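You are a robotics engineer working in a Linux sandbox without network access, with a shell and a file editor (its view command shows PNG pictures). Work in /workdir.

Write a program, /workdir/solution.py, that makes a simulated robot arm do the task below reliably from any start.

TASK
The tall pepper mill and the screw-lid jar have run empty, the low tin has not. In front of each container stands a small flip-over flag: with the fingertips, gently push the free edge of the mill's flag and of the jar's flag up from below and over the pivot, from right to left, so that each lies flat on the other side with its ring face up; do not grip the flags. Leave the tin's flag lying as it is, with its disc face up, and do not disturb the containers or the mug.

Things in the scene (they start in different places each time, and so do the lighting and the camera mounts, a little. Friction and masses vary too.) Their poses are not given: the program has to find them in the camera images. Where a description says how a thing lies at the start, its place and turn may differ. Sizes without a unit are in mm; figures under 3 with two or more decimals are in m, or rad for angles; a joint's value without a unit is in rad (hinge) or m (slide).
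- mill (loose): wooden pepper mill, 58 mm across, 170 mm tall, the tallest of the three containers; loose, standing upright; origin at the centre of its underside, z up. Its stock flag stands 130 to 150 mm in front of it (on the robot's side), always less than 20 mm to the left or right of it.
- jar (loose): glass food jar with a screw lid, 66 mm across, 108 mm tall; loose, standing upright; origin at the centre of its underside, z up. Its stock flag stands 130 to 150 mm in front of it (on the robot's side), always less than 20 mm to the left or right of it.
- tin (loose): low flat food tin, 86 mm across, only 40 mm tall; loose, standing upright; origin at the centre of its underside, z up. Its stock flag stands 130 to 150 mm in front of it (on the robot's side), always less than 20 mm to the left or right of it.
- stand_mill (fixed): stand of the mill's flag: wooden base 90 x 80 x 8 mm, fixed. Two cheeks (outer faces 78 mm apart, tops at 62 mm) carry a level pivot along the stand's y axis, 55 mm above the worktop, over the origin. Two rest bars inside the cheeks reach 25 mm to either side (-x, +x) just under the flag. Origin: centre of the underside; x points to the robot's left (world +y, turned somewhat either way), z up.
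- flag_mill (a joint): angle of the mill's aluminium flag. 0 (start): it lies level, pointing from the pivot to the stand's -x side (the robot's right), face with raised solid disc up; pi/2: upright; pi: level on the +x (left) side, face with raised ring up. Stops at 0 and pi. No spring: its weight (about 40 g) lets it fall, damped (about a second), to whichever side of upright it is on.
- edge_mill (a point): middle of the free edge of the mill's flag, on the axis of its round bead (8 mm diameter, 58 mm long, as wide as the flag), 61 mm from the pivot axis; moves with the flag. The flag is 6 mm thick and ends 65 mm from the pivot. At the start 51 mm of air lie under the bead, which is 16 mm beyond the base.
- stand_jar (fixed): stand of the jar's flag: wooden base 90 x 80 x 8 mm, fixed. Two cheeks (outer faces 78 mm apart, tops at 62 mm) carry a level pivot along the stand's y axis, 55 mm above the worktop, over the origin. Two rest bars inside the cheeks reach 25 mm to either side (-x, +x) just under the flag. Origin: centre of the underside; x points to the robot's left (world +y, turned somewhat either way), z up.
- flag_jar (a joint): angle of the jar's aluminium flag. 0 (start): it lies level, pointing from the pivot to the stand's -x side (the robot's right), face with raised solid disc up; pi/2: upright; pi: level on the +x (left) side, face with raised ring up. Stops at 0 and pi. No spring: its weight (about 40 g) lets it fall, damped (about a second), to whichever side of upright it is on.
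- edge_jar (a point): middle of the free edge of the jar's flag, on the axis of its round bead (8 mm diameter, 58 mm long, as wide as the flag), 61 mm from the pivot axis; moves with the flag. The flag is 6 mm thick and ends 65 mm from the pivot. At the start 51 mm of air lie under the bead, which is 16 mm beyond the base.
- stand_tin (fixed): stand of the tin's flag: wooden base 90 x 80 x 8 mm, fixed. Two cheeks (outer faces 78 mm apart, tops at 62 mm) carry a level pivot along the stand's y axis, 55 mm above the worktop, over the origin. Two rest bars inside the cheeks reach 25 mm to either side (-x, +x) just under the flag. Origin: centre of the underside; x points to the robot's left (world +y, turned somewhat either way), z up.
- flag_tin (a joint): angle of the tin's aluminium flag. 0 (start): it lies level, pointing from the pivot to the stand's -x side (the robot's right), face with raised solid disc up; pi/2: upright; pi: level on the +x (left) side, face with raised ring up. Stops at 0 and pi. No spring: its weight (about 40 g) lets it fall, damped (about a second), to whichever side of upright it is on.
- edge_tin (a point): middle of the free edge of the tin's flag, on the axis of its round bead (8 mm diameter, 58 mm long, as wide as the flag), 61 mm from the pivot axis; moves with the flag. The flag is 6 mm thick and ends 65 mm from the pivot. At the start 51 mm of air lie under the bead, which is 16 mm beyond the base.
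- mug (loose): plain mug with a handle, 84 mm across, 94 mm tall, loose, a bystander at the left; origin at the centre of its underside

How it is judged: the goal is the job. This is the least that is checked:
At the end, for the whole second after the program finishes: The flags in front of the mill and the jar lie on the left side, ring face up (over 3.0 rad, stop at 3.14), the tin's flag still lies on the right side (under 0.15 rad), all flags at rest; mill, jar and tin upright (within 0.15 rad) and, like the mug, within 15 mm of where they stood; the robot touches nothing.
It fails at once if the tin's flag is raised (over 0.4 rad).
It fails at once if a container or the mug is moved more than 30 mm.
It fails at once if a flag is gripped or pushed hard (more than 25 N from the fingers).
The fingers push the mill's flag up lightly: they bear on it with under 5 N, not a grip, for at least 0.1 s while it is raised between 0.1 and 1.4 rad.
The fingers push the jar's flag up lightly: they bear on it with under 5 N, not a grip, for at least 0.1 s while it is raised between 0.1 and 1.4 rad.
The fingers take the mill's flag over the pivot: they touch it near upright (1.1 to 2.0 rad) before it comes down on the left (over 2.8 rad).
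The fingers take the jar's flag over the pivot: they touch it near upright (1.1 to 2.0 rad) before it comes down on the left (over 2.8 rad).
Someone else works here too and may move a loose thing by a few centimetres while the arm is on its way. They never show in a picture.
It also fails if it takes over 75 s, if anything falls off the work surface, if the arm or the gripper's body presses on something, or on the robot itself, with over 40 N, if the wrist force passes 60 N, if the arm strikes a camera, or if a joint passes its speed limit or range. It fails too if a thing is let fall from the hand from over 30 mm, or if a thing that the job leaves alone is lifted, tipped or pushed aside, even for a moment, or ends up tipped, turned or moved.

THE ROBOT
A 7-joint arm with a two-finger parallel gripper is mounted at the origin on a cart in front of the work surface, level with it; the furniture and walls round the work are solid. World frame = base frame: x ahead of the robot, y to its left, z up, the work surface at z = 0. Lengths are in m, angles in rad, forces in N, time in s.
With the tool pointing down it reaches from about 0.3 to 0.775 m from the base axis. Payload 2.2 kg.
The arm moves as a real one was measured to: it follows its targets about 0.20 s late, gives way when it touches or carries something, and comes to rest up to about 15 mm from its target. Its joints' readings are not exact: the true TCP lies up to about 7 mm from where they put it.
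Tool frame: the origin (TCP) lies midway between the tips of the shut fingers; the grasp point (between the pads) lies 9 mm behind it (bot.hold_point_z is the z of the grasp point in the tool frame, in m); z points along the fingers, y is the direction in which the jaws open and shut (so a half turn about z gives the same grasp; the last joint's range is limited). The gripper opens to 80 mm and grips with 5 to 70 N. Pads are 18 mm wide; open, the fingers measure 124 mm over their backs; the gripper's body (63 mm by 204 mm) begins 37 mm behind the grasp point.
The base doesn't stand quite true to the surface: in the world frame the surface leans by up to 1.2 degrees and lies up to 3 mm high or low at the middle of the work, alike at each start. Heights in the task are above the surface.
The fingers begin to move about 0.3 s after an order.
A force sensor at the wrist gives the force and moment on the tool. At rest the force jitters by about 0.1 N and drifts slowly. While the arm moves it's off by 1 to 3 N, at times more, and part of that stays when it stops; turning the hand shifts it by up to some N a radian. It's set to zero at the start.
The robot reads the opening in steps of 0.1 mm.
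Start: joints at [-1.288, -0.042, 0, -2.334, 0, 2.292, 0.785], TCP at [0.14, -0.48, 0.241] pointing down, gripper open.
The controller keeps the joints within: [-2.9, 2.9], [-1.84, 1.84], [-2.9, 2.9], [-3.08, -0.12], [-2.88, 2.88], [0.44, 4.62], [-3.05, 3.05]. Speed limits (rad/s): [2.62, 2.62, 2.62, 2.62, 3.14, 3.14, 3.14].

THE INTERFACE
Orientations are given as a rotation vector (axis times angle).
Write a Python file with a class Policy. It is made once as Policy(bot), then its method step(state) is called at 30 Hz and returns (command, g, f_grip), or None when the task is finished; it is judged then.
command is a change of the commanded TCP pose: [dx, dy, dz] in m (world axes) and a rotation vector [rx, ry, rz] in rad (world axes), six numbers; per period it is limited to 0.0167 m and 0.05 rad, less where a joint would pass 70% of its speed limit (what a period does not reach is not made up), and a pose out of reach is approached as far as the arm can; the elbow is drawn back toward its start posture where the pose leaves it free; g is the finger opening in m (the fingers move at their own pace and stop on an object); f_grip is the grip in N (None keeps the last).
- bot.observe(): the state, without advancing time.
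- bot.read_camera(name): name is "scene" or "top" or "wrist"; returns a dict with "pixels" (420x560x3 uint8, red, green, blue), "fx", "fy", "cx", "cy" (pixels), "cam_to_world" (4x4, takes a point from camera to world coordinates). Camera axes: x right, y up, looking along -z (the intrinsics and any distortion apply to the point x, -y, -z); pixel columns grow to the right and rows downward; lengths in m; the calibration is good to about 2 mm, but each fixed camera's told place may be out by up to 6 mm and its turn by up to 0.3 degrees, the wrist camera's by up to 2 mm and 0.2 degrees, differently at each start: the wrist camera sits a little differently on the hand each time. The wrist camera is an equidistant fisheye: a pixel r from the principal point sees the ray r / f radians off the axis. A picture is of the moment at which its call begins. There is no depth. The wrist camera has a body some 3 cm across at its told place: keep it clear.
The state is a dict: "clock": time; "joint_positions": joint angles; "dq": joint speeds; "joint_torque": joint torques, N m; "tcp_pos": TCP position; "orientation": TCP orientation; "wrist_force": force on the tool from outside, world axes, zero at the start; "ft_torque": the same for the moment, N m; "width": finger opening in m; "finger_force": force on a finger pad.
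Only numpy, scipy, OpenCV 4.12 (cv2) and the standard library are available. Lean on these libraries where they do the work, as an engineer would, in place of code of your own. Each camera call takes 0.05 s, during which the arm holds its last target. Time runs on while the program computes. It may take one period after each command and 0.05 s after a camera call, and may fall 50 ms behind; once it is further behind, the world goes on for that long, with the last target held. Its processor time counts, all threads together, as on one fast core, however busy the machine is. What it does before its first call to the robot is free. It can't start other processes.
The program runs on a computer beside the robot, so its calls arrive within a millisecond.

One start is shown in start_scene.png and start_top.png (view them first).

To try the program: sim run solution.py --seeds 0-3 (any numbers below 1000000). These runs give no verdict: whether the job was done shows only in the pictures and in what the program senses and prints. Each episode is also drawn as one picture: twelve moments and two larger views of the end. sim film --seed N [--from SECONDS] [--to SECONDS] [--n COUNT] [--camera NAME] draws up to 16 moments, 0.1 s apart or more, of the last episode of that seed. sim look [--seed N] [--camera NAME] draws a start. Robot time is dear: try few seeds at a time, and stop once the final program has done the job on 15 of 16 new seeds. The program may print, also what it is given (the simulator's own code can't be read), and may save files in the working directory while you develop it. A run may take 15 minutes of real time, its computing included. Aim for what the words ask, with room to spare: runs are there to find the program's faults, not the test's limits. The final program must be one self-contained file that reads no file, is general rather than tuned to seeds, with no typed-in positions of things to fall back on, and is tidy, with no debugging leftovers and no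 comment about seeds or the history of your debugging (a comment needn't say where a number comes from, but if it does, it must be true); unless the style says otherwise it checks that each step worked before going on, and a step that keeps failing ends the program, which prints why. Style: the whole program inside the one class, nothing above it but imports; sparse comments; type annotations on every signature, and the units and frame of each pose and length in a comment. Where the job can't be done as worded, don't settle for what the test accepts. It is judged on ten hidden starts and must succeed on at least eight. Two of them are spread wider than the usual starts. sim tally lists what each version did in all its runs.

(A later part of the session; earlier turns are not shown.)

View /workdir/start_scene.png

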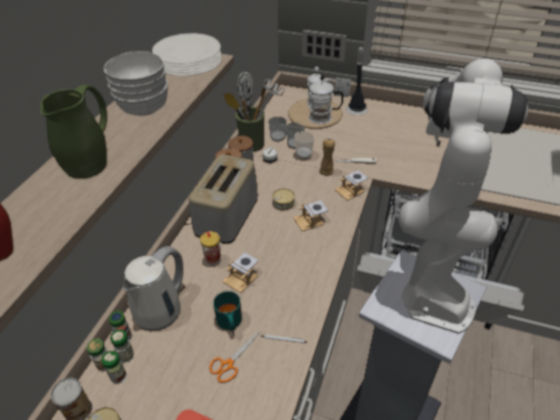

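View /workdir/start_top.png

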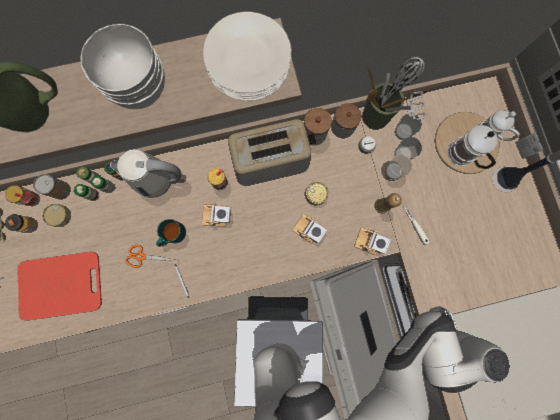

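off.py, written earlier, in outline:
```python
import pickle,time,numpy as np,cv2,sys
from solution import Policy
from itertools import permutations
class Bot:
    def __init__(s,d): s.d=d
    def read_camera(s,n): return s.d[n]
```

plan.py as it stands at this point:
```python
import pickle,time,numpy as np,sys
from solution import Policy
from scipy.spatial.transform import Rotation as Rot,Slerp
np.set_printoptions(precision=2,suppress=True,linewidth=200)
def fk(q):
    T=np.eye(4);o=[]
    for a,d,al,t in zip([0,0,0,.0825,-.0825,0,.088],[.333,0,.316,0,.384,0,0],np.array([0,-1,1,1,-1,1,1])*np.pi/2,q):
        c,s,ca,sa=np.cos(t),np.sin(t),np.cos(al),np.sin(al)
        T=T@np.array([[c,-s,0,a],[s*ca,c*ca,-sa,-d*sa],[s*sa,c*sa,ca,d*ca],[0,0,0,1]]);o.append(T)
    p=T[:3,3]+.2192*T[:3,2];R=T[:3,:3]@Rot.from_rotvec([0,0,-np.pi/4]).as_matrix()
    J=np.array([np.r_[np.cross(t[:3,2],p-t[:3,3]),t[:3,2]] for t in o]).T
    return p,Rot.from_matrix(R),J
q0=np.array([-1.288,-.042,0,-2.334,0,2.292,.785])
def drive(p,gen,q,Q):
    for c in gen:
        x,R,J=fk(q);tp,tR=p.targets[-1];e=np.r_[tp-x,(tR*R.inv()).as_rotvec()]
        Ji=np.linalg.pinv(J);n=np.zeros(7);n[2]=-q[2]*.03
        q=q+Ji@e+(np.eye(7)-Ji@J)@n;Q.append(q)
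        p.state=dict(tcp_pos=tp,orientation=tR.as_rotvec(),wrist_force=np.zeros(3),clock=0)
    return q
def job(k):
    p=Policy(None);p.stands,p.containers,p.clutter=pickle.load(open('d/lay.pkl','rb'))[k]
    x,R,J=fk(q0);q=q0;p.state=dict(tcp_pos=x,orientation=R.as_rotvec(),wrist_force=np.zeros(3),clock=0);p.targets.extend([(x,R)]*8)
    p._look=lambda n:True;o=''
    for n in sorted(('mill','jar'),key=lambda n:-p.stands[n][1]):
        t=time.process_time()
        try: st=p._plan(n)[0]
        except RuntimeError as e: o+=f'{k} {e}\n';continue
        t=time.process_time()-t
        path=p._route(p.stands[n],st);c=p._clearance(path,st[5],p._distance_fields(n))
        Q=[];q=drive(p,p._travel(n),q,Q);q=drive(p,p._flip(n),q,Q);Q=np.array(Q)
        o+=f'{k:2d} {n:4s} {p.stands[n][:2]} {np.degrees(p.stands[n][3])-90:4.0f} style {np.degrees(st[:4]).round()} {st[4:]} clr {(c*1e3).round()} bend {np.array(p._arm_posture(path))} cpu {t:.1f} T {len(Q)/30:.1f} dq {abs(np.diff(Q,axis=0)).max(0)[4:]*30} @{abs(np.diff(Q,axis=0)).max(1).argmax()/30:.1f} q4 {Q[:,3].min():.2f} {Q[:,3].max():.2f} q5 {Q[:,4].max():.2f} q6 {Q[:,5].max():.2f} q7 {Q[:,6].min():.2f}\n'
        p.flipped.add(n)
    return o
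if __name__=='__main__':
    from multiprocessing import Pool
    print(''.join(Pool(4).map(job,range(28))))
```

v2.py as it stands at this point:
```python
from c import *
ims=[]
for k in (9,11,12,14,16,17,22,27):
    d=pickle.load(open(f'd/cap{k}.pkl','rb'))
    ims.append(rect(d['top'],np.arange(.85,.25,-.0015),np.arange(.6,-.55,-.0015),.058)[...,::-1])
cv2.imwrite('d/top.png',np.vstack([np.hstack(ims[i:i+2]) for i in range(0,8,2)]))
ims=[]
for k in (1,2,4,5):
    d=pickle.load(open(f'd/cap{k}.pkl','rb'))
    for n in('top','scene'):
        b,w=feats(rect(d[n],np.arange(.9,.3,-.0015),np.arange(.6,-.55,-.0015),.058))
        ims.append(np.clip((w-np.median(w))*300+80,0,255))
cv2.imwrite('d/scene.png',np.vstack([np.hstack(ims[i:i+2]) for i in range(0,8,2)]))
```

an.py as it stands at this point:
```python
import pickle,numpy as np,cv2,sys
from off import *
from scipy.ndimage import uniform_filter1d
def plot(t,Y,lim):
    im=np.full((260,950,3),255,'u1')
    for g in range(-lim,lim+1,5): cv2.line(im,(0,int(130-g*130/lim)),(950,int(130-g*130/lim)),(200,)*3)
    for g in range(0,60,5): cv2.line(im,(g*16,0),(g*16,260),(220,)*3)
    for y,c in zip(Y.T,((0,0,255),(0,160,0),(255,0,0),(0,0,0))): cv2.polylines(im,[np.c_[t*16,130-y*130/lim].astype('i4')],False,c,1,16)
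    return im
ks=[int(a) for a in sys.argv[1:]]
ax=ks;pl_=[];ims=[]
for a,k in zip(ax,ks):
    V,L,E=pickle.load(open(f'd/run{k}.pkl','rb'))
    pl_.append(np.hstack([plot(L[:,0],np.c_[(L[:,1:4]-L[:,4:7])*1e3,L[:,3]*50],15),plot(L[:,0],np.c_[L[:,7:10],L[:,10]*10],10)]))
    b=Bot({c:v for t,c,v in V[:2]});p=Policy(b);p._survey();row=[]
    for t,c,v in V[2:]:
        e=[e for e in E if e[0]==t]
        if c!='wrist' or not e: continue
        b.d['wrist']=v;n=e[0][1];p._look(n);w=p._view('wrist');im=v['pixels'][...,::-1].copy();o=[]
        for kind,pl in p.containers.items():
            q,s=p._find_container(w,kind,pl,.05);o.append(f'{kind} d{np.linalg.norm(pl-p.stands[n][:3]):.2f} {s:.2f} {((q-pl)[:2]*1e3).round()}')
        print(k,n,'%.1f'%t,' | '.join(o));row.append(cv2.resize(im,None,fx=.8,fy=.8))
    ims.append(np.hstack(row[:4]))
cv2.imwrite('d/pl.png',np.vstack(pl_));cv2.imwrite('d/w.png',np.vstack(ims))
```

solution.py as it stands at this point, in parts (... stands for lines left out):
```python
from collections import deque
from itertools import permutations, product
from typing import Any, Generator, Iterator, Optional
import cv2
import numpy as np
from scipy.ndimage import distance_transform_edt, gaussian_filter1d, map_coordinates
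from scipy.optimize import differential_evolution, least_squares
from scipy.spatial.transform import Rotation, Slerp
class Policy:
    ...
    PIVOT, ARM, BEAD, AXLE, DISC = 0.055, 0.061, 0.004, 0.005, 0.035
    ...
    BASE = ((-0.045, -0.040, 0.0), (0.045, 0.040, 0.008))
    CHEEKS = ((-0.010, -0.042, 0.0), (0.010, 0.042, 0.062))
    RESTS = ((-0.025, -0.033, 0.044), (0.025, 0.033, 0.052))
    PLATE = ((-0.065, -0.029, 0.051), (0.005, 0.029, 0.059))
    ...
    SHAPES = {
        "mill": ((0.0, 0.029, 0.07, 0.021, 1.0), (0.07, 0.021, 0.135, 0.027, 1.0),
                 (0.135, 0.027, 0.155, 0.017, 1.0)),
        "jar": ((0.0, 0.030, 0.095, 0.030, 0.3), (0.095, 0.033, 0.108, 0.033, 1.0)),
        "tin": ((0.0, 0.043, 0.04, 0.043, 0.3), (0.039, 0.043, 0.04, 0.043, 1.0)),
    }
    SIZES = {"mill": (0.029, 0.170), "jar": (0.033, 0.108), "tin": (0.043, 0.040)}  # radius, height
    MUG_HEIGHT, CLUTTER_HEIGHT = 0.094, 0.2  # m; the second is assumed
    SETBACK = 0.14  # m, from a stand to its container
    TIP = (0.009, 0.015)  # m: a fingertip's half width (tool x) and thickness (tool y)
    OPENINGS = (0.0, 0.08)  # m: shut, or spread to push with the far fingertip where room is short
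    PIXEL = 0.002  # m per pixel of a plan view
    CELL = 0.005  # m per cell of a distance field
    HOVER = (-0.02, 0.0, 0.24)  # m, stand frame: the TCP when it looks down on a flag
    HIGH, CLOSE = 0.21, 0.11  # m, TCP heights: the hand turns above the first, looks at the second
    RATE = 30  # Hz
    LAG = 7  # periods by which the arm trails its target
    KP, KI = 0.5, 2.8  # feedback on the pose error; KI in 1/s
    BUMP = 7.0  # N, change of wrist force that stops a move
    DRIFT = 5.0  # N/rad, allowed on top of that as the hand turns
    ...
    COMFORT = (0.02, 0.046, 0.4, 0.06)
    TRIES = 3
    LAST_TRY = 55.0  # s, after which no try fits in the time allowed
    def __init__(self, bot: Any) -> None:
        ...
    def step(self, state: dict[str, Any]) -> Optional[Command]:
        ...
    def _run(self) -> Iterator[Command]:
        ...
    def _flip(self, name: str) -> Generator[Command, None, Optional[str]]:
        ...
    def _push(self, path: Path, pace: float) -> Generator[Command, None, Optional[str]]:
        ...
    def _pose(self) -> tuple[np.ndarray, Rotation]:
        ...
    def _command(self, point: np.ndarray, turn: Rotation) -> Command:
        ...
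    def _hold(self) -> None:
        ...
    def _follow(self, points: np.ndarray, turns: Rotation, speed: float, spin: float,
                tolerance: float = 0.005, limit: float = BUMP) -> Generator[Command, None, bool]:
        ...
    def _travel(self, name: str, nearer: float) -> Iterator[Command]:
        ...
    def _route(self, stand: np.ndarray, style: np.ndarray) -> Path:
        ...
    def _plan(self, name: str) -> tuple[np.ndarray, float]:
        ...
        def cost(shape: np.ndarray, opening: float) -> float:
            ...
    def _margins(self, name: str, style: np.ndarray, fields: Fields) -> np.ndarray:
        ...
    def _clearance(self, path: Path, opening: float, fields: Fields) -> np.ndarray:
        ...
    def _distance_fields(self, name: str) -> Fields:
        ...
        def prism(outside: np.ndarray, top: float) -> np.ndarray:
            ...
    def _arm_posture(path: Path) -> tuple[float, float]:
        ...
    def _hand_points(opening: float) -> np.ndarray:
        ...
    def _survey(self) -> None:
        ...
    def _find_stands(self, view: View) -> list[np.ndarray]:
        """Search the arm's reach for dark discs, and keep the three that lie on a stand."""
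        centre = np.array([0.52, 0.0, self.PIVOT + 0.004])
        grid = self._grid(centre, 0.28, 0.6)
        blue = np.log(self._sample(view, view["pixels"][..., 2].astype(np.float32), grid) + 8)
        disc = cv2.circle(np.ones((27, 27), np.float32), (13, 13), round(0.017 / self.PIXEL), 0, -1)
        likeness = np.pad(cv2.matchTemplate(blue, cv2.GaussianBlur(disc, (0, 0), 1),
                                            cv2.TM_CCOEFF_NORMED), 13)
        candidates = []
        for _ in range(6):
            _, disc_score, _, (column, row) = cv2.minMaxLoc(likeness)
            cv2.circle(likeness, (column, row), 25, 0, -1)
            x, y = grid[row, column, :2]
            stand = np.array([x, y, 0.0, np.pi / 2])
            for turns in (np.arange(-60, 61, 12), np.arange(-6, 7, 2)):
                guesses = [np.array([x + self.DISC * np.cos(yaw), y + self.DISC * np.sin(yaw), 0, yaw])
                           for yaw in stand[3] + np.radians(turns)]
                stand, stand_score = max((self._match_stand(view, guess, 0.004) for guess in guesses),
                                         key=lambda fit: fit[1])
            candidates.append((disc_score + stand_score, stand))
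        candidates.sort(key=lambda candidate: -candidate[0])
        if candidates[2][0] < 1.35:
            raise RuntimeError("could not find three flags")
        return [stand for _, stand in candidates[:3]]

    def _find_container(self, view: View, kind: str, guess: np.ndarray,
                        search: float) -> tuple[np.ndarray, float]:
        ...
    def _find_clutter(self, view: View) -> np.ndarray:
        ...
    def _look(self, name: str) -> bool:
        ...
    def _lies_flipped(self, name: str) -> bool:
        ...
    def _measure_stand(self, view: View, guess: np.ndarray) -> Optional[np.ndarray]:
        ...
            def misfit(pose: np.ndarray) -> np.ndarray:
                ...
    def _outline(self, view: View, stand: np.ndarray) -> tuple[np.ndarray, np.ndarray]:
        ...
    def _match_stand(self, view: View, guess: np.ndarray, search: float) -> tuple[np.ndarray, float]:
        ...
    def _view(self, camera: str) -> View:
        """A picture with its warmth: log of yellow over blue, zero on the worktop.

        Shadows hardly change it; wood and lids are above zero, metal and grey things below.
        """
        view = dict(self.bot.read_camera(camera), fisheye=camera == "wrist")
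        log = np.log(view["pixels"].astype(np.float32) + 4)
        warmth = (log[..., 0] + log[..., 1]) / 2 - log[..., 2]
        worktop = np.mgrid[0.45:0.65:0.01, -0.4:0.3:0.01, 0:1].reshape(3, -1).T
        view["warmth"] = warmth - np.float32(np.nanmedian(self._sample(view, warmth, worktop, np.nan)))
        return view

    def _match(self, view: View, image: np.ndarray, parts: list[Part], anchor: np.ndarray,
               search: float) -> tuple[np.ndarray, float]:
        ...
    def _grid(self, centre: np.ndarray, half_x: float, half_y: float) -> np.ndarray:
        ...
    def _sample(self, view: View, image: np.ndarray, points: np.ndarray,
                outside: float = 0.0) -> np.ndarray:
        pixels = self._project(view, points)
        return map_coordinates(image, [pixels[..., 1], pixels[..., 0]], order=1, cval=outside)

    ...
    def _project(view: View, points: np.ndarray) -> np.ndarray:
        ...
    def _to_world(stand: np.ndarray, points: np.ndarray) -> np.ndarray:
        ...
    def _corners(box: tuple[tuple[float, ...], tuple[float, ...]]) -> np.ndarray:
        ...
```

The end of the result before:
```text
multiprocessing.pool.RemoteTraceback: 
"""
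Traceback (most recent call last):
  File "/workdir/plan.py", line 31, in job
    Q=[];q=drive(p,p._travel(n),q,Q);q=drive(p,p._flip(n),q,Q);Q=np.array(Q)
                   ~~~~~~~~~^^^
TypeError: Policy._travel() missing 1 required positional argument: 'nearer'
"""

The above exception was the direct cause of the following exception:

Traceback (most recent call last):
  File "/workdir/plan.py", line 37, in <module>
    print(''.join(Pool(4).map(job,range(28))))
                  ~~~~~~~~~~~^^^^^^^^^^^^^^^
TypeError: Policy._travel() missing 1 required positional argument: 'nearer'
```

```bash
cd /workdir; sed -i 's/p._travel(n)/p._travel(n,0.)/' plan.py; OMP_NUM_THREADS=1 python3 plan.py | cut -c1-150
```

```text
 0 jar  [ 0.5  -0.01]   32 style [32. 14.  8.  7.] [0.01 0.  ] clr [15. 39.] bend [0.59 0.18] cpu 2.4 T 19.2 dq [0.72 0.51 0.68] @18.1 q4 -2.41 -1.95 
 0 mill [ 0.56 -0.17]    6 style [47. 19. 27. 11.] [0.01 0.  ] clr [15. 41.] bend [0.55 0.13] cpu 2.7 T 16.9 dq [1.03 0.29 0.65] @15.1 q4 -2.31 -1.72 
 1 mill [0.48 0.21]    2 style [44. 39. 15.  6.] [0.01 0.  ] clr [15. 39.] bend [0.52 0.27] cpu 2.6 T 20.7 dq [1.37 0.4  1.08] @18.8 q4 -2.53 -2.29 q5
 1 jar  [0.49 0.02]   -2 style [48. 28. 10.  8.] [0. 0.] clr [19. 44.] bend [0.54 0.25] cpu 2.6 T 16.6 dq [1.   0.46 0.67] @14.9 q4 -2.48 -2.24 q5 1.2
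 2 mill [0.54 0.2 ]  -18 style [49. 40.  3. 13.] [0.01 0.  ] clr [15. 40.] bend [0.52 0.21] cpu 2.4 T 21.0 dq [1.24 0.39 0.91] @19.0 q4 -2.44 -2.10 q5
 2 jar  [ 0.54 -0.3 ]   -2 style [48. 10. 15.  8.] [0. 0.] clr [19. 61.] bend [0.55 0.05] cpu 2.7 T 17.8 dq [0.79 0.4  0.62] @16.6 q4 -2.10 -1.31 q5 0
 3 jar  [0.56 0.32]  -14 style [47.  8. -1. -2.] [0.01 0.  ] clr [18. 36.] bend [0.46 0.15] cpu 1.7 T 20.1 dq [1.23 0.43 1.22] @7.4 q4 -2.33 -1.83 q5 
 3 mill [ 0.51 -0.12]    8 style [45. 19. 23.  6.] [0.01 0.  ] clr [15. 30.] bend [0.51 0.18] cpu 5.2 T 18.1 dq [1.11 0.39 0.78] @16.4 q4 -2.43 -1.83 
 4 jar  [ 0.43 -0.15]    6 style [49. 16. 12.  5.] [0. 0.] clr [15. 48.] bend [0.52 0.19] cpu 2.5 T 19.2 dq [0.86 0.5  0.74] @18.0 q4 -2.55 -1.98 q5 0
 4 mill [ 0.53 -0.35]   26 style [26.  3. 28. 16.] [0.01 0.  ] clr [15. 38.] bend [0.67 0.03] cpu 5.0 T 16.6 dq [0.78 0.35 0.72] @0.6 q4 -2.43 -1.15 q
 5 jar  [0.54 0.27]  -12 style [49.  1. -0.  2.] [0. 0.] clr [18. 37.] bend [0.45 0.18] cpu 2.2 T 19.6 dq [1.1  0.44 1.05] @6.9 q4 -2.33 -1.97 q5 1.63
 5 mill [ 0.53 -0.03]   -8 style [44. 35. 27. 11.] [0.01 0.  ] clr [15. 39.] bend [0.54 0.25] cpu 2.3 T 18.2 dq [1.3  0.37 0.93] @16.2 q4 -2.45 -2.00 
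 6 mill [0.45 0.28]   -6 style [49.  7. -8. -4.] [0.   0.08] clr [19. 45.] bend [0.53 0.26] cpu 5.2 T 19.9 dq [0.89 0.53 0.98] @6.7 q4 -2.61 -2.27 q5 
 6 jar  [ 0.45 -0.32]   18 style [45.  7. 22.  6.] [0. 0.] clr [15. 48.] bend [0.56 0.06] cpu 2.2 T 18.7 dq [0.95 0.54 0.7 ] @17.3 q4 -2.28 -1.32 q5 0
 7 mill [0.55 0.25]    4 style [49.  0. -1.  0.] [0.   0.08] clr [19. 50.] bend [0.56 0.19] cpu 3.8 T 19.8 dq [0.8  0.45 0.77] @6.5 q4 -2.33 -1.99 q5 
 7 jar  [ 0.53 -0.32]    4 style [42.  9. 21.  4.] [0. 0.] clr [15. 55.] bend [0.54 0.05] cpu 1.7 T 18.3 dq [0.96 0.41 0.67] @16.9 q4 -2.08 -1.31 q5 0
 8 jar  [0.39 0.25]   24 style [49. 30.  9.  4.] [0. 0.] clr [18. 46.] bend [0.53 0.28] cpu 2.3 T 20.4 dq [1.04 0.49 0.8 ] @18.8 q4 -2.56 -2.33 q5 1.3
 8 mill [ 0.46 -0.33]   -6 style [49. 35. 19. 15.] [0.01 0.  ] clr [17. 45.] bend [0.94 0.1 ] cpu 1.7 T 19.9 dq [0.57 0.38 0.31] @18.1 q4 -2.45 -1.57 
 9 mill [0.54 0.23]    0 style [34. 36.  9. -2.] [0.01 0.  ] clr [15. 30.] bend [0.53 0.2 ] cpu 4.0 T 20.4 dq [1.17 0.35 1.1 ] @18.6 q4 -2.33 -2.05 q5
 9 jar  [0.49 0.04]  -30 style [47. 40.  8.  6.] [0. 0.] clr [20. 41.] bend [0.48 0.3 ] cpu 2.5 T 17.1 dq [1.49 0.49 1.21] @15.3 q4 -2.68 -2.05 q5 1.8
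10 jar  [ 0.48 -0.03]   12 style [42. 16.  7. -5.] [0.01 0.  ] clr [15. 38.] bend [0.53 0.21] cpu 2.3 T 19.0 dq [0.85 0.54 0.83] @17.8 q4 -2.47 -2.07 
10 mill [ 0.48 -0.29]   -2 style [49. 28. 16. 12.] [0. 0.] clr [19. 45.] bend [0.83 0.1 ] cpu 2.2 T 17.3 dq [0.62 0.42 0.27] @15.7 q4 -2.36 -1.57 q5 0
11 jar  [0.53 0.23]    8 style [40. 40. 25. 12.] [0.01 0.  ] clr [15. 34.] bend [0.51 0.21] cpu 3.7 T 21.4 dq [1.36 0.38 0.99] @19.3 q4 -2.34 -2.07 q5
11 mill [ 0.57 -0.23]  -10 style [49. 29. 18. 12.] [0.01 0.  ] clr [19. 48.] bend [0.69 0.12] cpu 2.0 T 18.6 dq [0.81 0.28 0.42] @16.8 q4 -2.07 -1.67 
12 mill [ 0.5 -0.1]    0 style [40. 16.  9. -6.] [0.01 0.  ] clr [15. 35.] bend [0.48 0.21] cpu 1.9 T 18.7 dq [0.96 0.51 0.94] @17.5 q4 -2.44 -2.09 q5
12 jar  [ 0.59 -0.25]   12 style [46. 10. 18. 13.] [0.01 0.08] clr [15. 46.] bend [0.54 0.06] cpu 3.4 T 16.1 dq [0.81 0.37 0.64] @0.5 q4 -2.29 -1.33 q
13 mill [0.54 0.26]   16 style [36. 10.  1.  9.] [0.01 0.08] clr [15. 38.] bend [0.55 0.18] cpu 3.6 T 19.6 dq [0.72 0.32 0.58] @6.5 q4 -2.33 -1.98 q5 
13 jar  [0.49 0.01]  -12 style [48. 31.  8.  6.] [0. 0.] clr [18. 49.] bend [0.54 0.27] cpu 2.6 T 17.0 dq [1.06 0.49 0.78] @15.4 q4 -2.49 -1.98 q5 1.3
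14 mill [0.55 0.21]   10 style [31. 37. 29. 39.] [0.01 0.08] clr [9. 6.] bend [0.41 0.2 ] cpu 3.6 T 26.6 dq [1.3  0.31 0.75] @23.5 q4 -2.41 -2.03 q5 2
14 jar  [0.48 0.06]   -2 style [48. 33. 16.  9.] [0.01 0.  ] clr [19. 46.] bend [0.52 0.29] cpu 1.7 T 16.8 dq [1.17 0.46 0.85] @15.0 q4 -2.57 -2.03 q5
15 jar  [0.51 0.23]    0 style [48.  1.  3.  3.] [0. 0.] clr [19. 36.] bend [0.45 0.23] cpu 1.8 T 19.3 dq [0.86 0.45 0.81] @6.3 q4 -2.33 -2.17 q5 1.41
15 mill [ 0.51 -0.38]  -16 style [49. 32. 16. 12.] [0. 0.] clr [19. 45.] bend [0.91 0.06] cpu 2.5 T 19.6 dq [0.61 0.33 0.37] @17.8 q4 -2.17 -1.36 q5 0
16 jar  [0.5  0.18]   20 style [30. 22.  6. -1.] [0.01 0.  ] clr [15. 38.] bend [0.58 0.24] cpu 5.2 T 19.1 dq [0.91 0.38 0.75] @17.8 q4 -2.34 -2.18 q5
16 mill [ 0.44 -0.09]  -18 style [32. 39. 18. -5.] [0.01 0.  ] clr [10. 42.] bend [0.57 0.32] cpu 4.2 T 17.4 dq [1.09 0.37 1.19] @3.1 q4 -2.67 -2.24 q
17 mill [0.57 0.24]   12 style [49. 27.  8.  7.] [0.01 0.08] clr [18. 30.] bend [0.53 0.17] cpu 3.8 T 20.5 dq [1.07 0.38 0.72] @18.9 q4 -2.33 -1.91 q5
17 jar  [ 0.62 -0.28]   -8 style [47.  4.  8.  7.] [0.   0.08] clr [19. 51.] bend [0.57 0.06] cpu 4.5 T 17.6 dq [0.42 0.52 0.27] @16.4 q4 -1.98 -1.35 
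18 mill [0.56 0.3 ]    6 style [26. 21. -3. -2.] [-0.01  0.08] clr [15. 21.] bend [0.62 0.15] cpu 4.5 T 21.0 dq [0.8  0.21 0.85] @6.9 q4 -2.33 -1.85 q
18 jar  [0.47 0.08]   10 style [48. 27. 14.  9.] [0. 0.] clr [18. 46.] bend [0.52 0.26] cpu 2.0 T 17.0 dq [1.02 0.45 0.67] @15.3 q4 -2.54 -1.85 q5 1.2
19 jar  [0.43 0.3 ]  -28 style [ 47.  40. -11.  -9.] [0.01 0.  ] clr [19. 30.] bend [0.5  0.27] cpu 2.2 T 21.4 dq [1.47 0.55 1.53] @7.0 q4 -2.72 -2.31
19 mill [ 0.44 -0.02]   -4 style [33. 34. 21.  3.] [0.01 0.  ] clr [14. 47.] bend [0.59 0.32] cpu 3.8 T 17.6 dq [1.1  0.39 0.96] @15.8 q4 -2.69 -2.31 
20 mill [0.42 0.31]   -4 style [49. 35. -5. -3.] [0.   0.08] clr [19. 46.] bend [0.53 0.27] cpu 4.6 T 21.0 dq [1.18 0.52 1.1 ] @19.3 q4 -2.69 -2.31 q5
20 jar  [ 0.5  -0.31]   -2 style [48.  4.  8.  6.] [0. 0.] clr [19. 48.] bend [0.54 0.06] cpu 2.4 T 18.1 dq [0.6  0.55 0.53] @17.2 q4 -2.31 -1.35 q5 0
21 jar  [0.5  0.28]  -30 style [ 48.   5. -14. -13.] [-0.    0.08] clr [19. 44.] bend [0.5  0.22] cpu 3.9 T 20.5 dq [1.26 0.53 1.38] @7.0 q4 -2.63 -2.
21 mill [ 0.46 -0.05]  -34 style [50. 39. 15. 13.] [0.01 0.  ] clr [19. 49.] bend [0.46 0.32] cpu 2.1 T 18.4 dq [1.48 0.48 1.12] @16.4 q4 -2.74 -2.12 
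22 mill [0.5  0.21]   10 style [38. 37. 18. -0.] [0.01 0.  ] clr [15. 36.] bend [0.54 0.24] cpu 2.7 T 20.6 dq [1.3  0.35 1.07] @18.8 q4 -2.40 -2.19 q5
22 jar  [ 0.44 -0.06]   -2 style [49. 34. 12. 11.] [0.01 0.08] clr [19. 71.] bend [0.66 0.31] cpu 5.3 T 17.5 dq [0.73 0.48 0.5 ] @15.9 q4 -2.76 -2.19 
23 mill [0.57 0.3 ]    4 style [48.  3.  2.  3.] [0.01 0.08] clr [18. 40.] bend [0.51 0.15] cpu 5.3 T 20.2 dq [0.91 0.4  0.82] @7.1 q4 -2.33 -1.83 q5 
23 jar  [ 0.46 -0.1 ]   -6 style [43. 22. 11. -4.] [0.01 0.  ] clr [15. 44.] bend [0.5  0.25] cpu 2.5 T 17.4 dq [0.99 0.55 0.91] @16.0 q4 -2.55 -1.83 
24 mill [0.42 0.3 ]  -22 style [ 49.  33. -14.  -9.] [0.   0.08] clr [18. 47.] bend [0.53 0.28] cpu 4.0 T 21.2 dq [1.17 0.53 1.25] @7.0 q4 -2.80 -2.33
24 jar  [0.45 0.08]   -4 style [48. 35. 14.  8.] [0. 0.] clr [20. 47.] bend [0.54 0.31] cpu 2.1 T 17.2 dq [1.17 0.5  0.9 ] @15.4 q4 -2.62 -2.33 q5 1.5
25 mill [0.42 0.23]   -2 style [44.  5. -8.  1.] [0.01 0.08] clr [15. 45.] bend [0.52 0.31] cpu 3.9 T 19.3 dq [0.72 0.47 0.81] @6.2 q4 -2.69 -2.33 q5 
25 jar  [ 0.49 -0.34]    0 style [49. 10. 19.  9.] [0. 0.] clr [19. 58.] bend [0.54 0.06] cpu 1.8 T 18.6 dq [0.89 0.43 0.55] @17.2 q4 -2.43 -1.33 q5 0
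26 mill [0.51 0.24]    8 style [50. 39. 20.  8.] [0.01 0.  ] clr [18. 38.] bend [0.53 0.22] cpu 1.8 T 21.4 dq [1.32 0.41 1.  ] @19.4 q4 -2.36 -2.12 q5
26 jar  [ 0.53 -0.3 ]   14 style [40.  9. 25.  8.] [0.01 0.  ] clr [15. 49.] bend [0.58 0.05] cpu 2.3 T 18.4 dq [0.94 0.39 0.61] @16.8 q4 -2.12 -1.28 
27 mill [0.46 0.04]   14 style [50. 27. 26. 11.] [0.01 0.  ] clr [15. 43.] bend [0.53 0.27] cpu 2.1 T 20.7 dq [1.12 0.4  0.77] @18.8 q4 -2.66 -2.30 q5
27 jar  [ 0.51 -0.19]    8 style [49. 10.  9.  5.] [-0.  0.] clr [19. 46.] bend [0.56 0.09] cpu 1.7 T 16.0 dq [0.8  0.53 0.4 ] @15.0 q4 -2.46 -1.55 q5
```

```bash
cd /workdir; sed -i 's/self._distance_fields(name)) <= 0).any():\(.*\)/self._distance_fields(name)) < -self.CELL \/ 2).any():/' solution.py; cat solution.py | head -330; awk 'length>105' solution.py | wc -l; wc -l solution.py
```

```text
from collections import deque
from itertools import permutations, product
from typing import Any, Generator, Iterator, Optional

import cv2
import numpy as np
from scipy.ndimage import distance_transform_edt, gaussian_filter1d, map_coordinates
from scipy.optimize import differential_evolution, least_squares
from scipy.spatial.transform import Rotation, Slerp


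class Policy:
    """Flips the mill's and the jar's flags over with the side of the shut fingertips.

    Lengths are in m, angles in rad, forces in N, times in s; world frame unless noted.
    A stand is [x, y, z, yaw] of its origin. The stand frame has x to the robot's left,
    y along the pivot toward the robot, z up. A path is (TCP positions, tool orientations).
    """

    Command = tuple[np.ndarray, float, float]
    Path = tuple[np.ndarray, Rotation]
    Fields = tuple[np.ndarray, np.ndarray]  # a grid's world corner; distances to fixed, loose things
    View = dict[str, Any]
    Part = tuple[np.ndarray, float]  # world points of a convex solid, and its warmth

    # Flag, m: pivot height, pivot to bead axis, bead and axle radii, pivot to disc centre.
    PIVOT, ARM, BEAD, AXLE, DISC = 0.055, 0.061, 0.004, 0.005, 0.035
    # Boxes as (low corner, high corner), m, stand frame; the plate at flag angle 0.
    BASE = ((-0.045, -0.040, 0.0), (0.045, 0.040, 0.008))
    CHEEKS = ((-0.010, -0.042, 0.0), (0.010, 0.042, 0.062))
    RESTS = ((-0.025, -0.033, 0.044), (0.025, 0.033, 0.052))
    PLATE = ((-0.065, -0.029, 0.051), (0.005, 0.029, 0.059))
    # Containers as stacked frusta: (z low, radius, z high, radius) in m, then warmth.
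    SHAPES = {
        "mill": ((0.0, 0.029, 0.07, 0.021, 1.0), (0.07, 0.021, 0.135, 0.027, 1.0),
                 (0.135, 0.027, 0.155, 0.017, 1.0)),
        "jar": ((0.0, 0.030, 0.095, 0.030, 0.3), (0.095, 0.033, 0.108, 0.033, 1.0)),
        "tin": ((0.0, 0.043, 0.04, 0.043, 0.3), (0.039, 0.043, 0.04, 0.043, 1.0)),
    }
    SIZES = {"mill": (0.029, 0.170), "jar": (0.033, 0.108), "tin": (0.043, 0.040)}  # radius, height
    MUG_HEIGHT, CLUTTER_HEIGHT = 0.094, 0.2  # m; the second is assumed
    SETBACK = 0.14  # m, from a stand to its container

    TIP = (0.009, 0.015)  # m: a fingertip's half width (tool x) and thickness (tool y)
    OPENINGS = (0.0, 0.08)  # m: shut, or spread to push with the far fingertip where room is short
    PIXEL = 0.002  # m per pixel of a plan view
    CELL = 0.005  # m per cell of a distance field
    HOVER = (-0.02, 0.0, 0.24)  # m, stand frame: the TCP when it looks down on a flag
    HIGH, CLOSE = 0.21, 0.11  # m, TCP heights: the hand turns above the first, looks at the second
    RATE = 30  # Hz
    LAG = 7  # periods by which the arm trails its target
    KP, KI = 0.5, 2.8  # feedback on the pose error; KI in 1/s
    BUMP = 7.0  # N, change of wrist force that stops a move
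    DRIFT = 5.0  # N/rad, allowed on top of that as the hand turns
    # Margins sought: from fixed things (m), from loose things (m), wrist bend (rad), reach (m).
    COMFORT = (0.02, 0.046, 0.4, 0.06)
    TRIES = 3
    LAST_TRY = 55.0  # s, after which no try fits in the time allowed

    def __init__(self, bot: Any) -> None:
        self.bot = bot
        self.state: dict[str, Any] = {}
        self.targets: deque[tuple[np.ndarray, Rotation]] = deque(maxlen=self.LAG + 1)
        self.error = np.zeros(6)  # last pose error, m and rad, world
        self.top_offset = np.zeros(3)  # m, world: where the arm finds things less where the top camera does
        self.stands: dict[str, np.ndarray] = {}
        self.containers: dict[str, np.ndarray] = {}  # centre of the underside, m, world
        self.flipped: set[str] = set()
        self.clutter = np.empty((0, 3))  # footprints of other things, m, world
        self.hands = {opening: self._hand_points(opening) for opening in self.OPENINGS}
        self.opening = 0.0  # m, commanded
        self.script = self._run()

    def step(self, state: dict[str, Any]) -> Optional[Command]:
        self.state = state
        try:
            return next(self.script, None)
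        except RuntimeError as error:
            print(f"Stopped: {error}")
            return None

    # The job

    def _run(self) -> Iterator[Command]:
        self._survey()
        self._hold()
        # Left one first: a flipped flag would lie where the hand works on its left neighbour.
        for name in sorted(("mill", "jar"), key=lambda n: -self.stands[n][1]):
            for attempt in range(self.TRIES):
                if self.state["clock"] > self.LAST_TRY:
                    raise RuntimeError(f"no time left for the {name}'s flag")
                yield from self._travel(name, 0.025 * attempt)
                fault = yield from self._flip(name)
                if self._lies_flipped(name):
                    self.flipped.add(name)
                    break
                print(f"The {name}'s flag is not over: {fault or 'the stroke missed it'}")
            else:
                raise RuntimeError(f"the {name}'s flag failed {self.TRIES} times")
        print("Both flags lie on the left side.")

    def _flip(self, name: str) -> Generator[Command, None, Optional[str]]:
        """One try, from and to the hover pose. Returns what went wrong, if anything."""
        if not self._look(name):
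            return "it was not recognised from above"
        from_above = self.stands[name]
        style, room = self._plan(name)
        self.opening = float(style[5])
        pace = float(np.clip(room / 0.02, 0.6, 1.0))  # slower moves are followed more closely
        points, turns = self._route(self.stands[name], style)
        if not (yield from self._follow(points[:3], turns[:3], 0.08 * pace, 0.4)):
            fault = "the hand was stopped on the way down"
        elif not self._look(name):
            fault = "it was not recognised from close by"
        elif (self._margins(name, style, self._distance_fields(name)) < -self.CELL / 2).any():
            fault = "something has been moved into the way"
        else:
            points, turns = self._route(self.stands[name], style)
            # The arm's errors depend on its posture: as the hand straightens, trust the first look.
            straightened = np.linspace(0.0, max(1 - style[1] / style[0], 0.0), len(points[5:-2]))
            points[5:-2] += np.outer(straightened, (from_above - self.stands[name])[:3])
            fault = yield from self._push((points, turns), pace)
        here, held = self.targets[-1]
        way_up = np.array([here, [here[0], here[1], points[-2, 2]], points[-1]])
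        if not (yield from self._follow(way_up, Rotation.concatenate([held, held, turns[-1]]),
                                        0.08 * pace, 0.4, limit=3 * self.BUMP)):
            raise RuntimeError("could not lift the hand clear")
        return fault

    def _push(self, path: Path, pace: float) -> Generator[Command, None, Optional[str]]:
        """Go down beside the flag, in under its bead, then up and over. Backs out on a fault."""
        points, turns = path
        for leg, speed, tolerance in ((slice(2, 4), 0.04 * pace, 0.002),
                                      (slice(3, 5), 0.025 * pace, 0.002),
                                      (slice(4, -2), 0.025, 0.004)):
            if not (yield from self._follow(points[leg], turns[leg], speed, 0.25, tolerance)):
                reached = 3 + np.linalg.norm(points[3:-2] - self._pose()[0], axis=1).argmin()
                back = slice(reached, 1, -1)
                yield from self._follow(points[back], turns[back], 0.04, 0.3, limit=3 * self.BUMP)
                return "the hand was stopped near the flag"
        return None

    # Motion

    def _pose(self) -> tuple[np.ndarray, Rotation]:
        return np.array(self.state["tcp_pos"]), Rotation.from_rotvec(self.state["orientation"])

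    def _command(self, point: np.ndarray, turn: Rotation) -> Command:
        """Step the target to a world pose, correcting what the arm has failed to follow."""
        last_point, last_turn = self.targets[-1]
        self.targets.append((point, turn))
        due_point, due_turn = self.targets[0]
        here, held = self._pose()
        change = np.r_[point - last_point, (turn * last_turn.inv()).as_rotvec()]
        error = np.r_[due_point - here, (due_turn * held.inv()).as_rotvec()]
        correction = self.KP * (error - self.error) + self.KI * error / self.RATE
        self.error = error
        return change + correction, self.opening, 10.0

    def _hold(self) -> None:
        """Make the present pose the target."""
        self.targets.extend([self._pose()] * (self.LAG + 1))

    def _follow(self, points: np.ndarray, turns: Rotation, speed: float, spin: float,
                tolerance: float = 0.005, limit: float = BUMP) -> Generator[Command, None, bool]:
        """Follow a world path, its first pose replaced by the present target, and settle.

        speed (m/s) and spin (rad/s) are means; tolerance (m) is for the end point.
        Returns False if the wrist force changes by over limit (N) or the arm ends well off target.
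        """
        points = np.vstack([self.targets[-1][0], points[1:]])
        turns = Rotation.concatenate([self.targets[-1][1], turns[1:]])
        spans = np.maximum(np.linalg.norm(np.diff(points, axis=0), axis=1) / speed,
                           (turns[1:] * turns[:-1].inv()).magnitude() / spin)
        knots = np.r_[0.0, np.cumsum(spans + 1e-6)]
        count = max(int(knots[-1] * self.RATE), 12)
        share = np.minimum(np.arange(1, count + 2 * self.RATE) / count, 1.0)
        times = np.minimum(knots[-1] * share**2 * (3 - 2 * share), knots[-1])
        track = np.column_stack([np.interp(times, knots, axis) for axis in points.T])
        track_turns = Slerp(knots, turns)(times)
        limits = limit + self.DRIFT * (track_turns * turns[0].inv()).magnitude()
        force = rest_force = np.array(self.state["wrist_force"])
        for i, point in enumerate(track):
            yield self._command(point, track_turns[i])
            force = force + 0.4 * (self.state["wrist_force"] - force)
            if np.linalg.norm(force - rest_force) > limits[i]:
                self._hold()
                return False
            if i >= count + self.LAG and np.linalg.norm(self._pose()[0] - points[-1]) < tolerance:
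                return True
        return bool(np.linalg.norm(self._pose()[0] - points[-1]) < tolerance + 0.004)

    def _travel(self, name: str, nearer: float) -> Iterator[Command]:
        """Swing round the base to the hover pose over a flag, drawn nearer (m) to the base."""
        here, held = self.targets[-1]
        stand, heading = self.stands[name], held.apply([1, 0, 0])
        goal = self._to_world(stand, np.add(self.HOVER, [0.0, nearer, 0.0]))
        ends = [(np.hypot(x, y), np.arctan2(y, x), z, yaw)
                for (x, y, z), yaw in ((here, np.arctan2(heading[1], heading[0])), (goal, stand[3]))]
        radius, bearing, z, yaw = np.linspace(*ends, 12).T
        points = np.column_stack([radius * np.cos(bearing), radius * np.sin(bearing), z])
        turns = Rotation.from_euler("ZYX", [(angle, 0.0, np.pi) for angle in yaw])
        if not (yield from self._follow(points, turns, 0.18, 0.7, limit=2 * self.BUMP)):
            raise RuntimeError(f"could not get over the {name}'s flag")

    # Planning

    def _route(self, stand: np.ndarray, style: np.ndarray) -> Path:
        """World path: hover, over the entry, viewpoint, entry, under the bead, stroke, up, hover.

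        style holds the fingers' tilt about the pivot at the start and at the end of the stroke,
        their lean away from the robot, their twist about their own axis (all rad), the
        fingertip's offset along the pivot (m, stand y) and the finger opening (m).
        """
        first_tilt, last_tilt, lean, twist, offset, opening = style
        share = np.linspace(0.0, 1.0, 8)
        angle = share * np.radians(108)
        tilt = first_tilt + share * (last_tilt - first_tilt)
        # The bead creeps toward the tip, so that friction helps to lift it and cannot wedge it.
        overlap = np.interp(angle, (0.0, 0.55), (0.021, 0.016))
        zero = np.zeros_like(share)
        bead = np.column_stack([-self.ARM * np.cos(angle), zero + offset,
                                self.PIVOT + self.ARM * np.sin(angle)])
        face = np.column_stack([np.cos(tilt), zero, np.sin(tilt)])
        along = np.column_stack([np.sin(tilt), zero - np.tan(lean), -np.cos(tilt)])
        working = [(-t, np.pi - lean, twist) for t in (*[first_tilt] * 4, *tilt, last_tilt)]
        turns = Rotation.from_euler("YXZ", [(0.0, np.pi, 0.0), *working, (0.0, np.pi, 0.0)])
        # The pushing tip's corners (tool frame); a twist brings one of them to the fore.
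        sides = (opening / 2, opening / 2 + self.TIP[1]) if opening else (-self.TIP[1], self.TIP[1])
        corners = np.array(list(product((-self.TIP[0], self.TIP[0]), sides, [0.0])))
        leading = [self.TIP[0], np.interp(-twist, (-0.15, 0.15), sides), 0.0]
        tip = bead - self.BEAD * face + overlap[:, None] * along
        stroke = tip - turns[5:-2].apply(leading)
        stroke[:, 1] = (tip - turns[5:-2].apply(corners.mean(axis=0)))[:, 1]
        under = stroke[0] - [0.0, 0.0, 0.005 / np.sin(first_tilt)]
        aside = self.PLATE[0][0] - 0.009 - turns[4].apply(corners)[:, 0].max()
        entry = under + (aside - under[0]) * np.array([1.0, 0.0, -1 / np.tan(first_tilt + 0.2)])
        points = np.vstack([self.HOVER, [*entry[:2], self.HIGH], [*entry[:2], self.CLOSE], entry, under,
                            stroke, [*stroke[-1, :2], self.HIGH], self.HOVER])
        return self._to_world(stand, points), Rotation.from_rotvec([0, 0, stand[3]]) * turns

    def _plan(self, name: str) -> tuple[np.ndarray, float]:
        """Choose a natural style that leaves room and keeps the arm well within its range.

        Returns it with the room (m) that it leaves to loose things.
        """
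        fields = self._distance_fields(name)
        bounds = [(0.45, 0.87), (0.0, 0.7), (-0.25, 0.75), (-0.7, 1.0), (-0.008, 0.011)]
        ideal, tolerance = [0.85, 0, 0, 0, 0, 0], [0.2, 0.9, 0.5, 0.45, 0.02, 0.04]

        def cost(shape: np.ndarray, opening: float) -> float:
            style = np.r_[shape, opening]
            margins = self._margins(name, style, fields)
            shortfall = np.maximum(1 - margins / self.COMFORT, 0)
            return float((((style - ideal) / tolerance) ** 2).sum()
                         + (10 * shortfall**2 + 40 * shortfall**6).sum())

        best, lowest = np.zeros(6), np.inf
        for opening in self.OPENINGS:
            if (opening / tolerance[5]) ** 2 < lowest:
                found = differential_evolution(cost, bounds, (opening,), popsize=7, maxiter=20,
                                               polish=False, rng=1)
                if found.fun < lowest:
                    best, lowest = np.r_[found.x, opening], found.fun
        margins = self._margins(name, best, fields)
        if (margins <= 0).any():
            raise RuntimeError(f"no room for the hand at the {name}'s flag")
        return best, float(margins[1])

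    def _margins(self, name: str, style: np.ndarray, fields: Fields) -> np.ndarray:
        """What a style has to spare, in the order and units of COMFORT."""
        path = self._route(self.stands[name], style)
        fixed, loose = self._clearance(path, style[5], fields)
        bend, stretch = self._arm_posture(path)
        return np.array([fixed, loose - 0.004, bend - 0.15, stretch])

    def _clearance(self, path: Path, opening: float, fields: Fields) -> np.ndarray:
        """Least distances (m) of the hand from fixed and from loose things along a path."""
        corner, distances = fields
        points, matrices = path[0], path[1].as_matrix()
        cloud = (self.hands[opening] @ matrices.transpose(0, 2, 1) + points[:, None]).reshape(-1, 3)
        cells = np.rint((cloud - corner) / self.CELL).astype(int)
        index = np.ravel_multi_index(cells.T, distances.shape[1:], mode="clip")
        return distances.reshape(2, -1)[:, index].min(axis=1)

    def _distance_fields(self, name: str) -> Fields:
        own = self.stands[name]
        corner = own[:3] + [-0.2, -0.32, 0.0]
        x, y, z = np.meshgrid(*(low + np.arange(0, size, self.CELL, dtype=np.float32)
                                for low, size in zip(corner.tolist(), (0.42, 0.5, 0.3))),
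                              indexing="ij", sparse=True)

        def prism(outside: np.ndarray, top: float) -> np.ndarray:
            above = z - float(own[2] + top)
            return (np.hypot(np.maximum(outside, 0), np.maximum(above, 0))
                    + np.minimum(np.maximum(outside, above), 0))

        fixed = z - float(own[2]) + 0 * x + 0 * y
        for other, (sx, sy, _, yaw) in ((n, s.tolist()) for n, s in self.stands.items()):
            local = ((x - sx) + 1j * (y - sy)) * complex(np.exp(-1j * yaw))
            u, v = local.real * (-1 if other in self.flipped else 1), local.imag
            for low, high in [self.BASE, self.CHEEKS, self.RESTS] + [self.PLATE] * (other != name):
                du, dv = np.maximum(low[0] - u, u - high[0]), abs(v) - high[1]
                outside = (np.hypot(np.maximum(du, 0), np.maximum(dv, 0))
                           + np.minimum(np.maximum(du, dv), 0))
                fixed = np.minimum(fixed, prism(outside, high[2]))

        # The mug may be anywhere to the left of the stands.
        leftmost = float(max(stand[1] for stand in self.stands.values()))
        loose = prism(leftmost + 0.08 - y + 0 * x, self.MUG_HEIGHT)
        for kind, (radius, height) in self.SIZES.items():
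            cx, cy = self.containers[kind][:2].tolist()
            loose = np.minimum(loose, prism(np.hypot(x - cx, y - cy) - radius, height))
        # Only what lies beyond the stand counts as clutter: nearer, grey is the drop off the edge.
        free = np.ones(loose.shape[:2], bool)
        cells = np.rint((self.clutter[self.clutter[:, 0] > own[0] + 0.06] - corner)[:, :2] / self.CELL)
        cells = cells[((cells >= 0) & (cells < free.shape)).all(axis=1)].astype(int)
        if len(cells):
            free[tuple(cells.T)] = False
            outside = distance_transform_edt(free, self.CELL) - distance_transform_edt(~free, self.CELL)
            loose = np.minimum(loose, prism(outside.astype(np.float32)[..., None], self.CLUTTER_HEIGHT))
        return corner, np.stack([fixed, loose])

    @staticmethod
    def _arm_posture(path: Path) -> tuple[float, float]:
        """Least angle between forearm and tool, and least reach to spare (m), along a path.

        The elbow is taken to be up. At a small angle, joints 5 and 7 have to spin fast.
        """
        points, tool = path[0], path[1].apply([0, 0, 1])
1
606 solution.py
```

```bash
cd /workdir; python3 - <<'E'
s=open('solution.py').read()
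def rep(a,b):
    global s
    assert s.count(a)==1,a
    s=s.replace(a,b)
rep("for _ in range(6):","for _ in range(8):")
rep("candidates[2][0] < 1.35","candidates[2][0] < 1.5")
rep("0.45:0.65:0.01, -0.4:0.3:0.01","0.45:0.65:0.01, -0.5:0.4:0.01")
rep("# m, world: where the arm finds things less where the top camera does","# m, world, from the top camera's places to the arm's")
rep('''over with the side of the shut fingertips.
''','''over with the side of the fingertips.

    The tilted fingers slide in under a flag's bead, then follow its arc until it is past upright.
''')
rep("  # radius, height\n    MUG","  # m: radius, top\n    MUG")
rep("stand = np.array([x, y, 0.0, np.pi / 2])","stand = np.array([x, y, 0.0, np.pi / 2])")
rep('''    def _distance_fields(self, name: str) -> Fields:
''','''    def _distance_fields(self, name: str) -> Fields:
        """Signed distances (m) on a world grid round a stand; its own flag is left out."""
''')
rep('''-> tuple[np.ndarray, float]:
        parts = [(self._to_world(guess''','''-> tuple[np.ndarray, float]:
        """Shift a stand by up to search (m) to match a picture; returns it and its score."""
        parts = [(self._to_world(guess''')
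rep('''                outside: float = 0.0) -> np.ndarray:
''','''                outside: float = 0.0) -> np.ndarray:
        """The image's values at world points."""
''')
open('solution.py','w').write(s)
E
cat > stress.py <<'E'
from off import *
from multiprocessing import Pool
rng=np.random.default_rng(0)
G=[(1.2,1.2,1.2),(.5,.5,.5),(1.1,1,.8),(.85,1,1.15)]
def mod(v,g): return dict(v,pixels=np.clip(v['pixels']*np.array(g)+rng.normal(0,2,v['pixels'].shape),0,255).astype('u1'))
def a(k):
    ref=pickle.load(open('d/lay.pkl','rb'))[k];d=pickle.load(open(f'd/cap{k}.pkl','rb'));o=[]
    for g in G:
        p=Policy(Bot({n:mod(d[n],g) for n in('top','scene')}))
        try: p._survey();o.append('%.0f/%.0f'%(1e3*max(np.linalg.norm((p.stands[n]-ref[0][n])[:2]) for n in p.stands),1e3*max(np.linalg.norm(p.containers[n]-ref[1][n]) for n in p.stands)))
        except RuntimeError as e:o.append(str(e))
    return k,o
def b(k):
    V,L,E=pickle.load(open(f'd/run{k}.pkl','rb'));o=[]
    B=Bot({c:v for t,c,v in V[:2]});p=Policy(B);p._survey()
    for t,n,s in E:
        v={c:v for tt,c,v in V if tt==t};r=[]
        for g in G:
            B.d['wrist']=mod(v['wrist'],g);m=p._measure_stand(p._view('wrist'),s+np.r_[rng.uniform(-.017,.017,2),-.007,rng.uniform(-.08,.08)])
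            r.append('X' if m is None else '%.0f'%(1e3*np.linalg.norm((m-s)[:3])))
        B.d.update(v);p._look(n);true={c:x.copy() for c,x in p.containers.items()}
        for c in true: a=rng.uniform(0,7);p.containers[c]=true[c]+.04*np.array([np.cos(a),np.sin(a),0])
        p._look(n);o.append(' '.join(r)+' moved:'+','.join('%s%.0f'%(c[0],1e3*np.linalg.norm(p.containers[c]-true[c])) for c in true if np.linalg.norm(true[c]-s[:3])<.25));p.containers=true
    return k,o
with Pool(4) as P:
    for r in P.map(a,range(28))+P.map(b,range(5,9)): print(*r)
E
OMP_NUM_THREADS=1 python3 stress.py
cat > dev2.py <<'E'
ns2={};exec(open('/workdir/dev.py').read(),ns2)
import numpy as np
class Policy(ns2['Policy']):
    n=0
    def _push(s,path,pace):
        s.n+=1
        if s.n==1: s.fake=s.state['clock']+5.5
        return (yield from super()._push(path,pace))
    def step(s,st):
        if 0<st['clock']-getattr(s,'fake',1e9)<.25: st=dict(st,wrist_force=st['wrist_force']+[0,0,20.])
        return super().step(st)
E
sim run dev2.py --seeds 2 | cut -c1-160
```

```text
0 ['1/1', '0/2', '1/1', '0/0']
1 ['0/0', '0/1', '0/1', '0/0']
2 ['0/0', '0/0', '0/0', '0/0']
3 ['0/0', '0/0', '0/2', '0/0']
4 ['0/0', '0/0', '0/0', '1/1']
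5 ['0/0', '0/2', '0/0', '0/0']
6 ['1/1', '0/2', '0/0', '1/1']
7 ['0/0', '2/1', '2/1', '2/1']
8 ['1/1', '1/2', '1/2', '1/2']
9 ['0/2', '0/1', '0/1', '0/1']
10 ['0/0', '0/0', '0/0', '0/0']
11 ['0/1', '0/1', '0/0', '0/0']
12 ['0/1', '2/1', '1/1', '0/1']
13 ['0/0', '0/0', '0/0', '0/0']
14 ['2/2', '0/2', '2/2', '2/2']
15 ['0/1', '1/2', '0/1', '0/1']
16 ['2/2', '2/2', '0/0', '2/2']
17 ['0/0', '0/0', '1/1', '1/2']
18 ['0/0', '0/2', '0/0', '0/0']
19 ['0/2', '0/2', '0/0', '0/0']
20 ['0/2', '0/2', '0/2', '0/2']
21 ['0/0', '1/2', '1/1', '0/1']
22 ['0/0', '0/2', '0/2', '0/0']
23 ['0/0', '0/2', '1/1', '0/2']
24 ['0/0', '0/0', '0/2', '0/0']
25 ['0/0', '2/0', '0/0', '0/0']
26 ['1/1', '0/0', '1/1', '2/0']
27 ['0/0', '1/1', '0/2', '1/2']
5 ['0 0 0 0 moved:m0', '0 0 1 1 moved:m1', '0 0 0 0 moved:j1,t1', '0 0 0 0 moved:j2,t0']
6 ['0 0 0 0 moved:j0', '0 0 0 0 moved:j2', '0 0 0 0 moved:m1', '0 0 0 0 moved:m2']
7 ['0 0 0 0 moved:j1', '0 0 0 0 moved:j1', '0 0 0 0 moved:t1,m1', '0 0 0 0 moved:t1,m3']
8 ['0 0 0 0 moved:m1', '0 0 0 0 moved:m2', '0 0 1 0 moved:j2,t1', '0 0 0 0 moved:j1,t1']
seed 2: ran (60.01 s, 3.62 s of it while the program computed)
  peaks (forces smoothed over 0.04 s; joint_speed as a share of its limit): {'wrist_N': 1.15, 'joint_speed': 0.46}
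  printed:
    {'mill': (array([0.477, 0.209, 0.   , 1.606]), array([0.625, 0.225])), 'jar': (array([0.489, 0.021, 0.   , 1.536]), array([0.627, 0.019])), 'tin': (array([ 
        move 0.0-6.5 True err max 3.8 end 1.2 rot 0.009 dF 6.2 ff 0.00
    6.5 look mill True [ 2. -6.  6.  8.] {'m': array([ 0., -2.]), 'j': array([-0.,  0.]), 't': array([-0.,  0.])}
      plan [43. 38. 15.  2.] [0.01 0.  ] [0.015 0.035 0.367 0.264]
        move 6.5-10.8 True err max 7.2 end 1.0 rot 0.030 dF 2.5 ff 0.00
    10.9 look mill True [-8.  2. -5.  9.] {'m': array([0., 2.]), 'j': array([0., 0.]), 't': array([0., 0.])}
        move 10.9-13.1 True err max 1.7 end 1.1 rot 0.003 dF 1.9 ff 0.00
        move 13.1-14.6 True err max 1.3 end 1.0 rot 0.003 dF 1.3 ff 0.00
        move 14.7-16.4 False err max 6.5 end 84.8 rot 0.016 dF 1.6 ff 0.27
        move 16.4-19.8 True err max 9.2 end 0.7 rot 0.023 dF 21.0 ff 0.13
        move 19.9-23.3 True err max 7.3 end 1.2 rot 0.021 dF 2.1 ff 0.00
    23.4 flipped False
    The mill's flag is not over: the hand was stopped near the flag
        move 23.4-24.1 True err max 11.1 end 6.3 rot 0.016 dF 1.5 ff 0.00
    24.1 look mill True [ 8. -2.  6. -4.] {'m': array([ 0., -2.]), 'j': array([0., 0.]), 't': array([0., 0.])}
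      plan [43. 39. 18.  2.] [0.011 0.   ] [0.015 0.036 0.357 0.264]
        move 24.1-28.4 True err max 8.9 end 1.1 rot 0.031 dF 2.1 ff 0.00
    28.4 look mill True [-8.  2. -6.  7.] {'m': array([0., 2.]), 'j': array([0., 0.]), 't': array([0., 0.])}
        move 28.4-30.6 True err max 2.5 end 1.0 rot 0.010 dF 2.1 ff 0.00
        move 30.6-32.2 True err max 1.1 end 0.9 rot 0.002 dF 1.4 ff 0.00
        move 32.2-37.4 True err max 6.5 end 0.3 rot 0.015 dF 1.9 ff 0.24
        move 37.4-41.0 True err max 8.8 end 1.0 rot 0.029 dF 2.3 ff 0.00
    41.0 flipped True
        move 41.0-42.3 True err max 8.5 end 5.1 rot 0.019 dF 2.6 ff 0.00
    42.4 look jar True [ 6. -3.  6. 19.] {'m': array([0., 0.]), 'j': array([-2.,  0.]), 't': array([0., 0.])}
      plan [48. 27. 12.  7.] [0.006 0.   ] [0.019 0.044 0.375 0.259]
        move 42.4-46.6 True err max 5.5 end 1.0 rot 0.028 dF 3.0 ff 0.00
    46.7 look jar True [-9.  3. -7.  6.] {'m': array([ 0., -0.]), 'j': array([2., 0.]), 't': array([ 0., -0.])}
        move 46.7-49.0 True err max 3.0 end 1.0 rot 0.009 dF 1.8 ff 0.00
        move 49.1-50.5 True err max 2.9 end 0.5 rot 0.009 dF 1.8 ff 0.00
        move 50.6-55.6 True err max 5.1 end 0.5 rot 0.017 dF 1.9 ff 0.24
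        move 55.6-58.6 True err max 6.4 end 1.3 rot 0.027 dF 2.7 ff 0.00
    58.7 flipped True
    Both flags lie on the left side.
seed 2 drawn, picture: /workdir/pics/film_39_2.png
1 run
```

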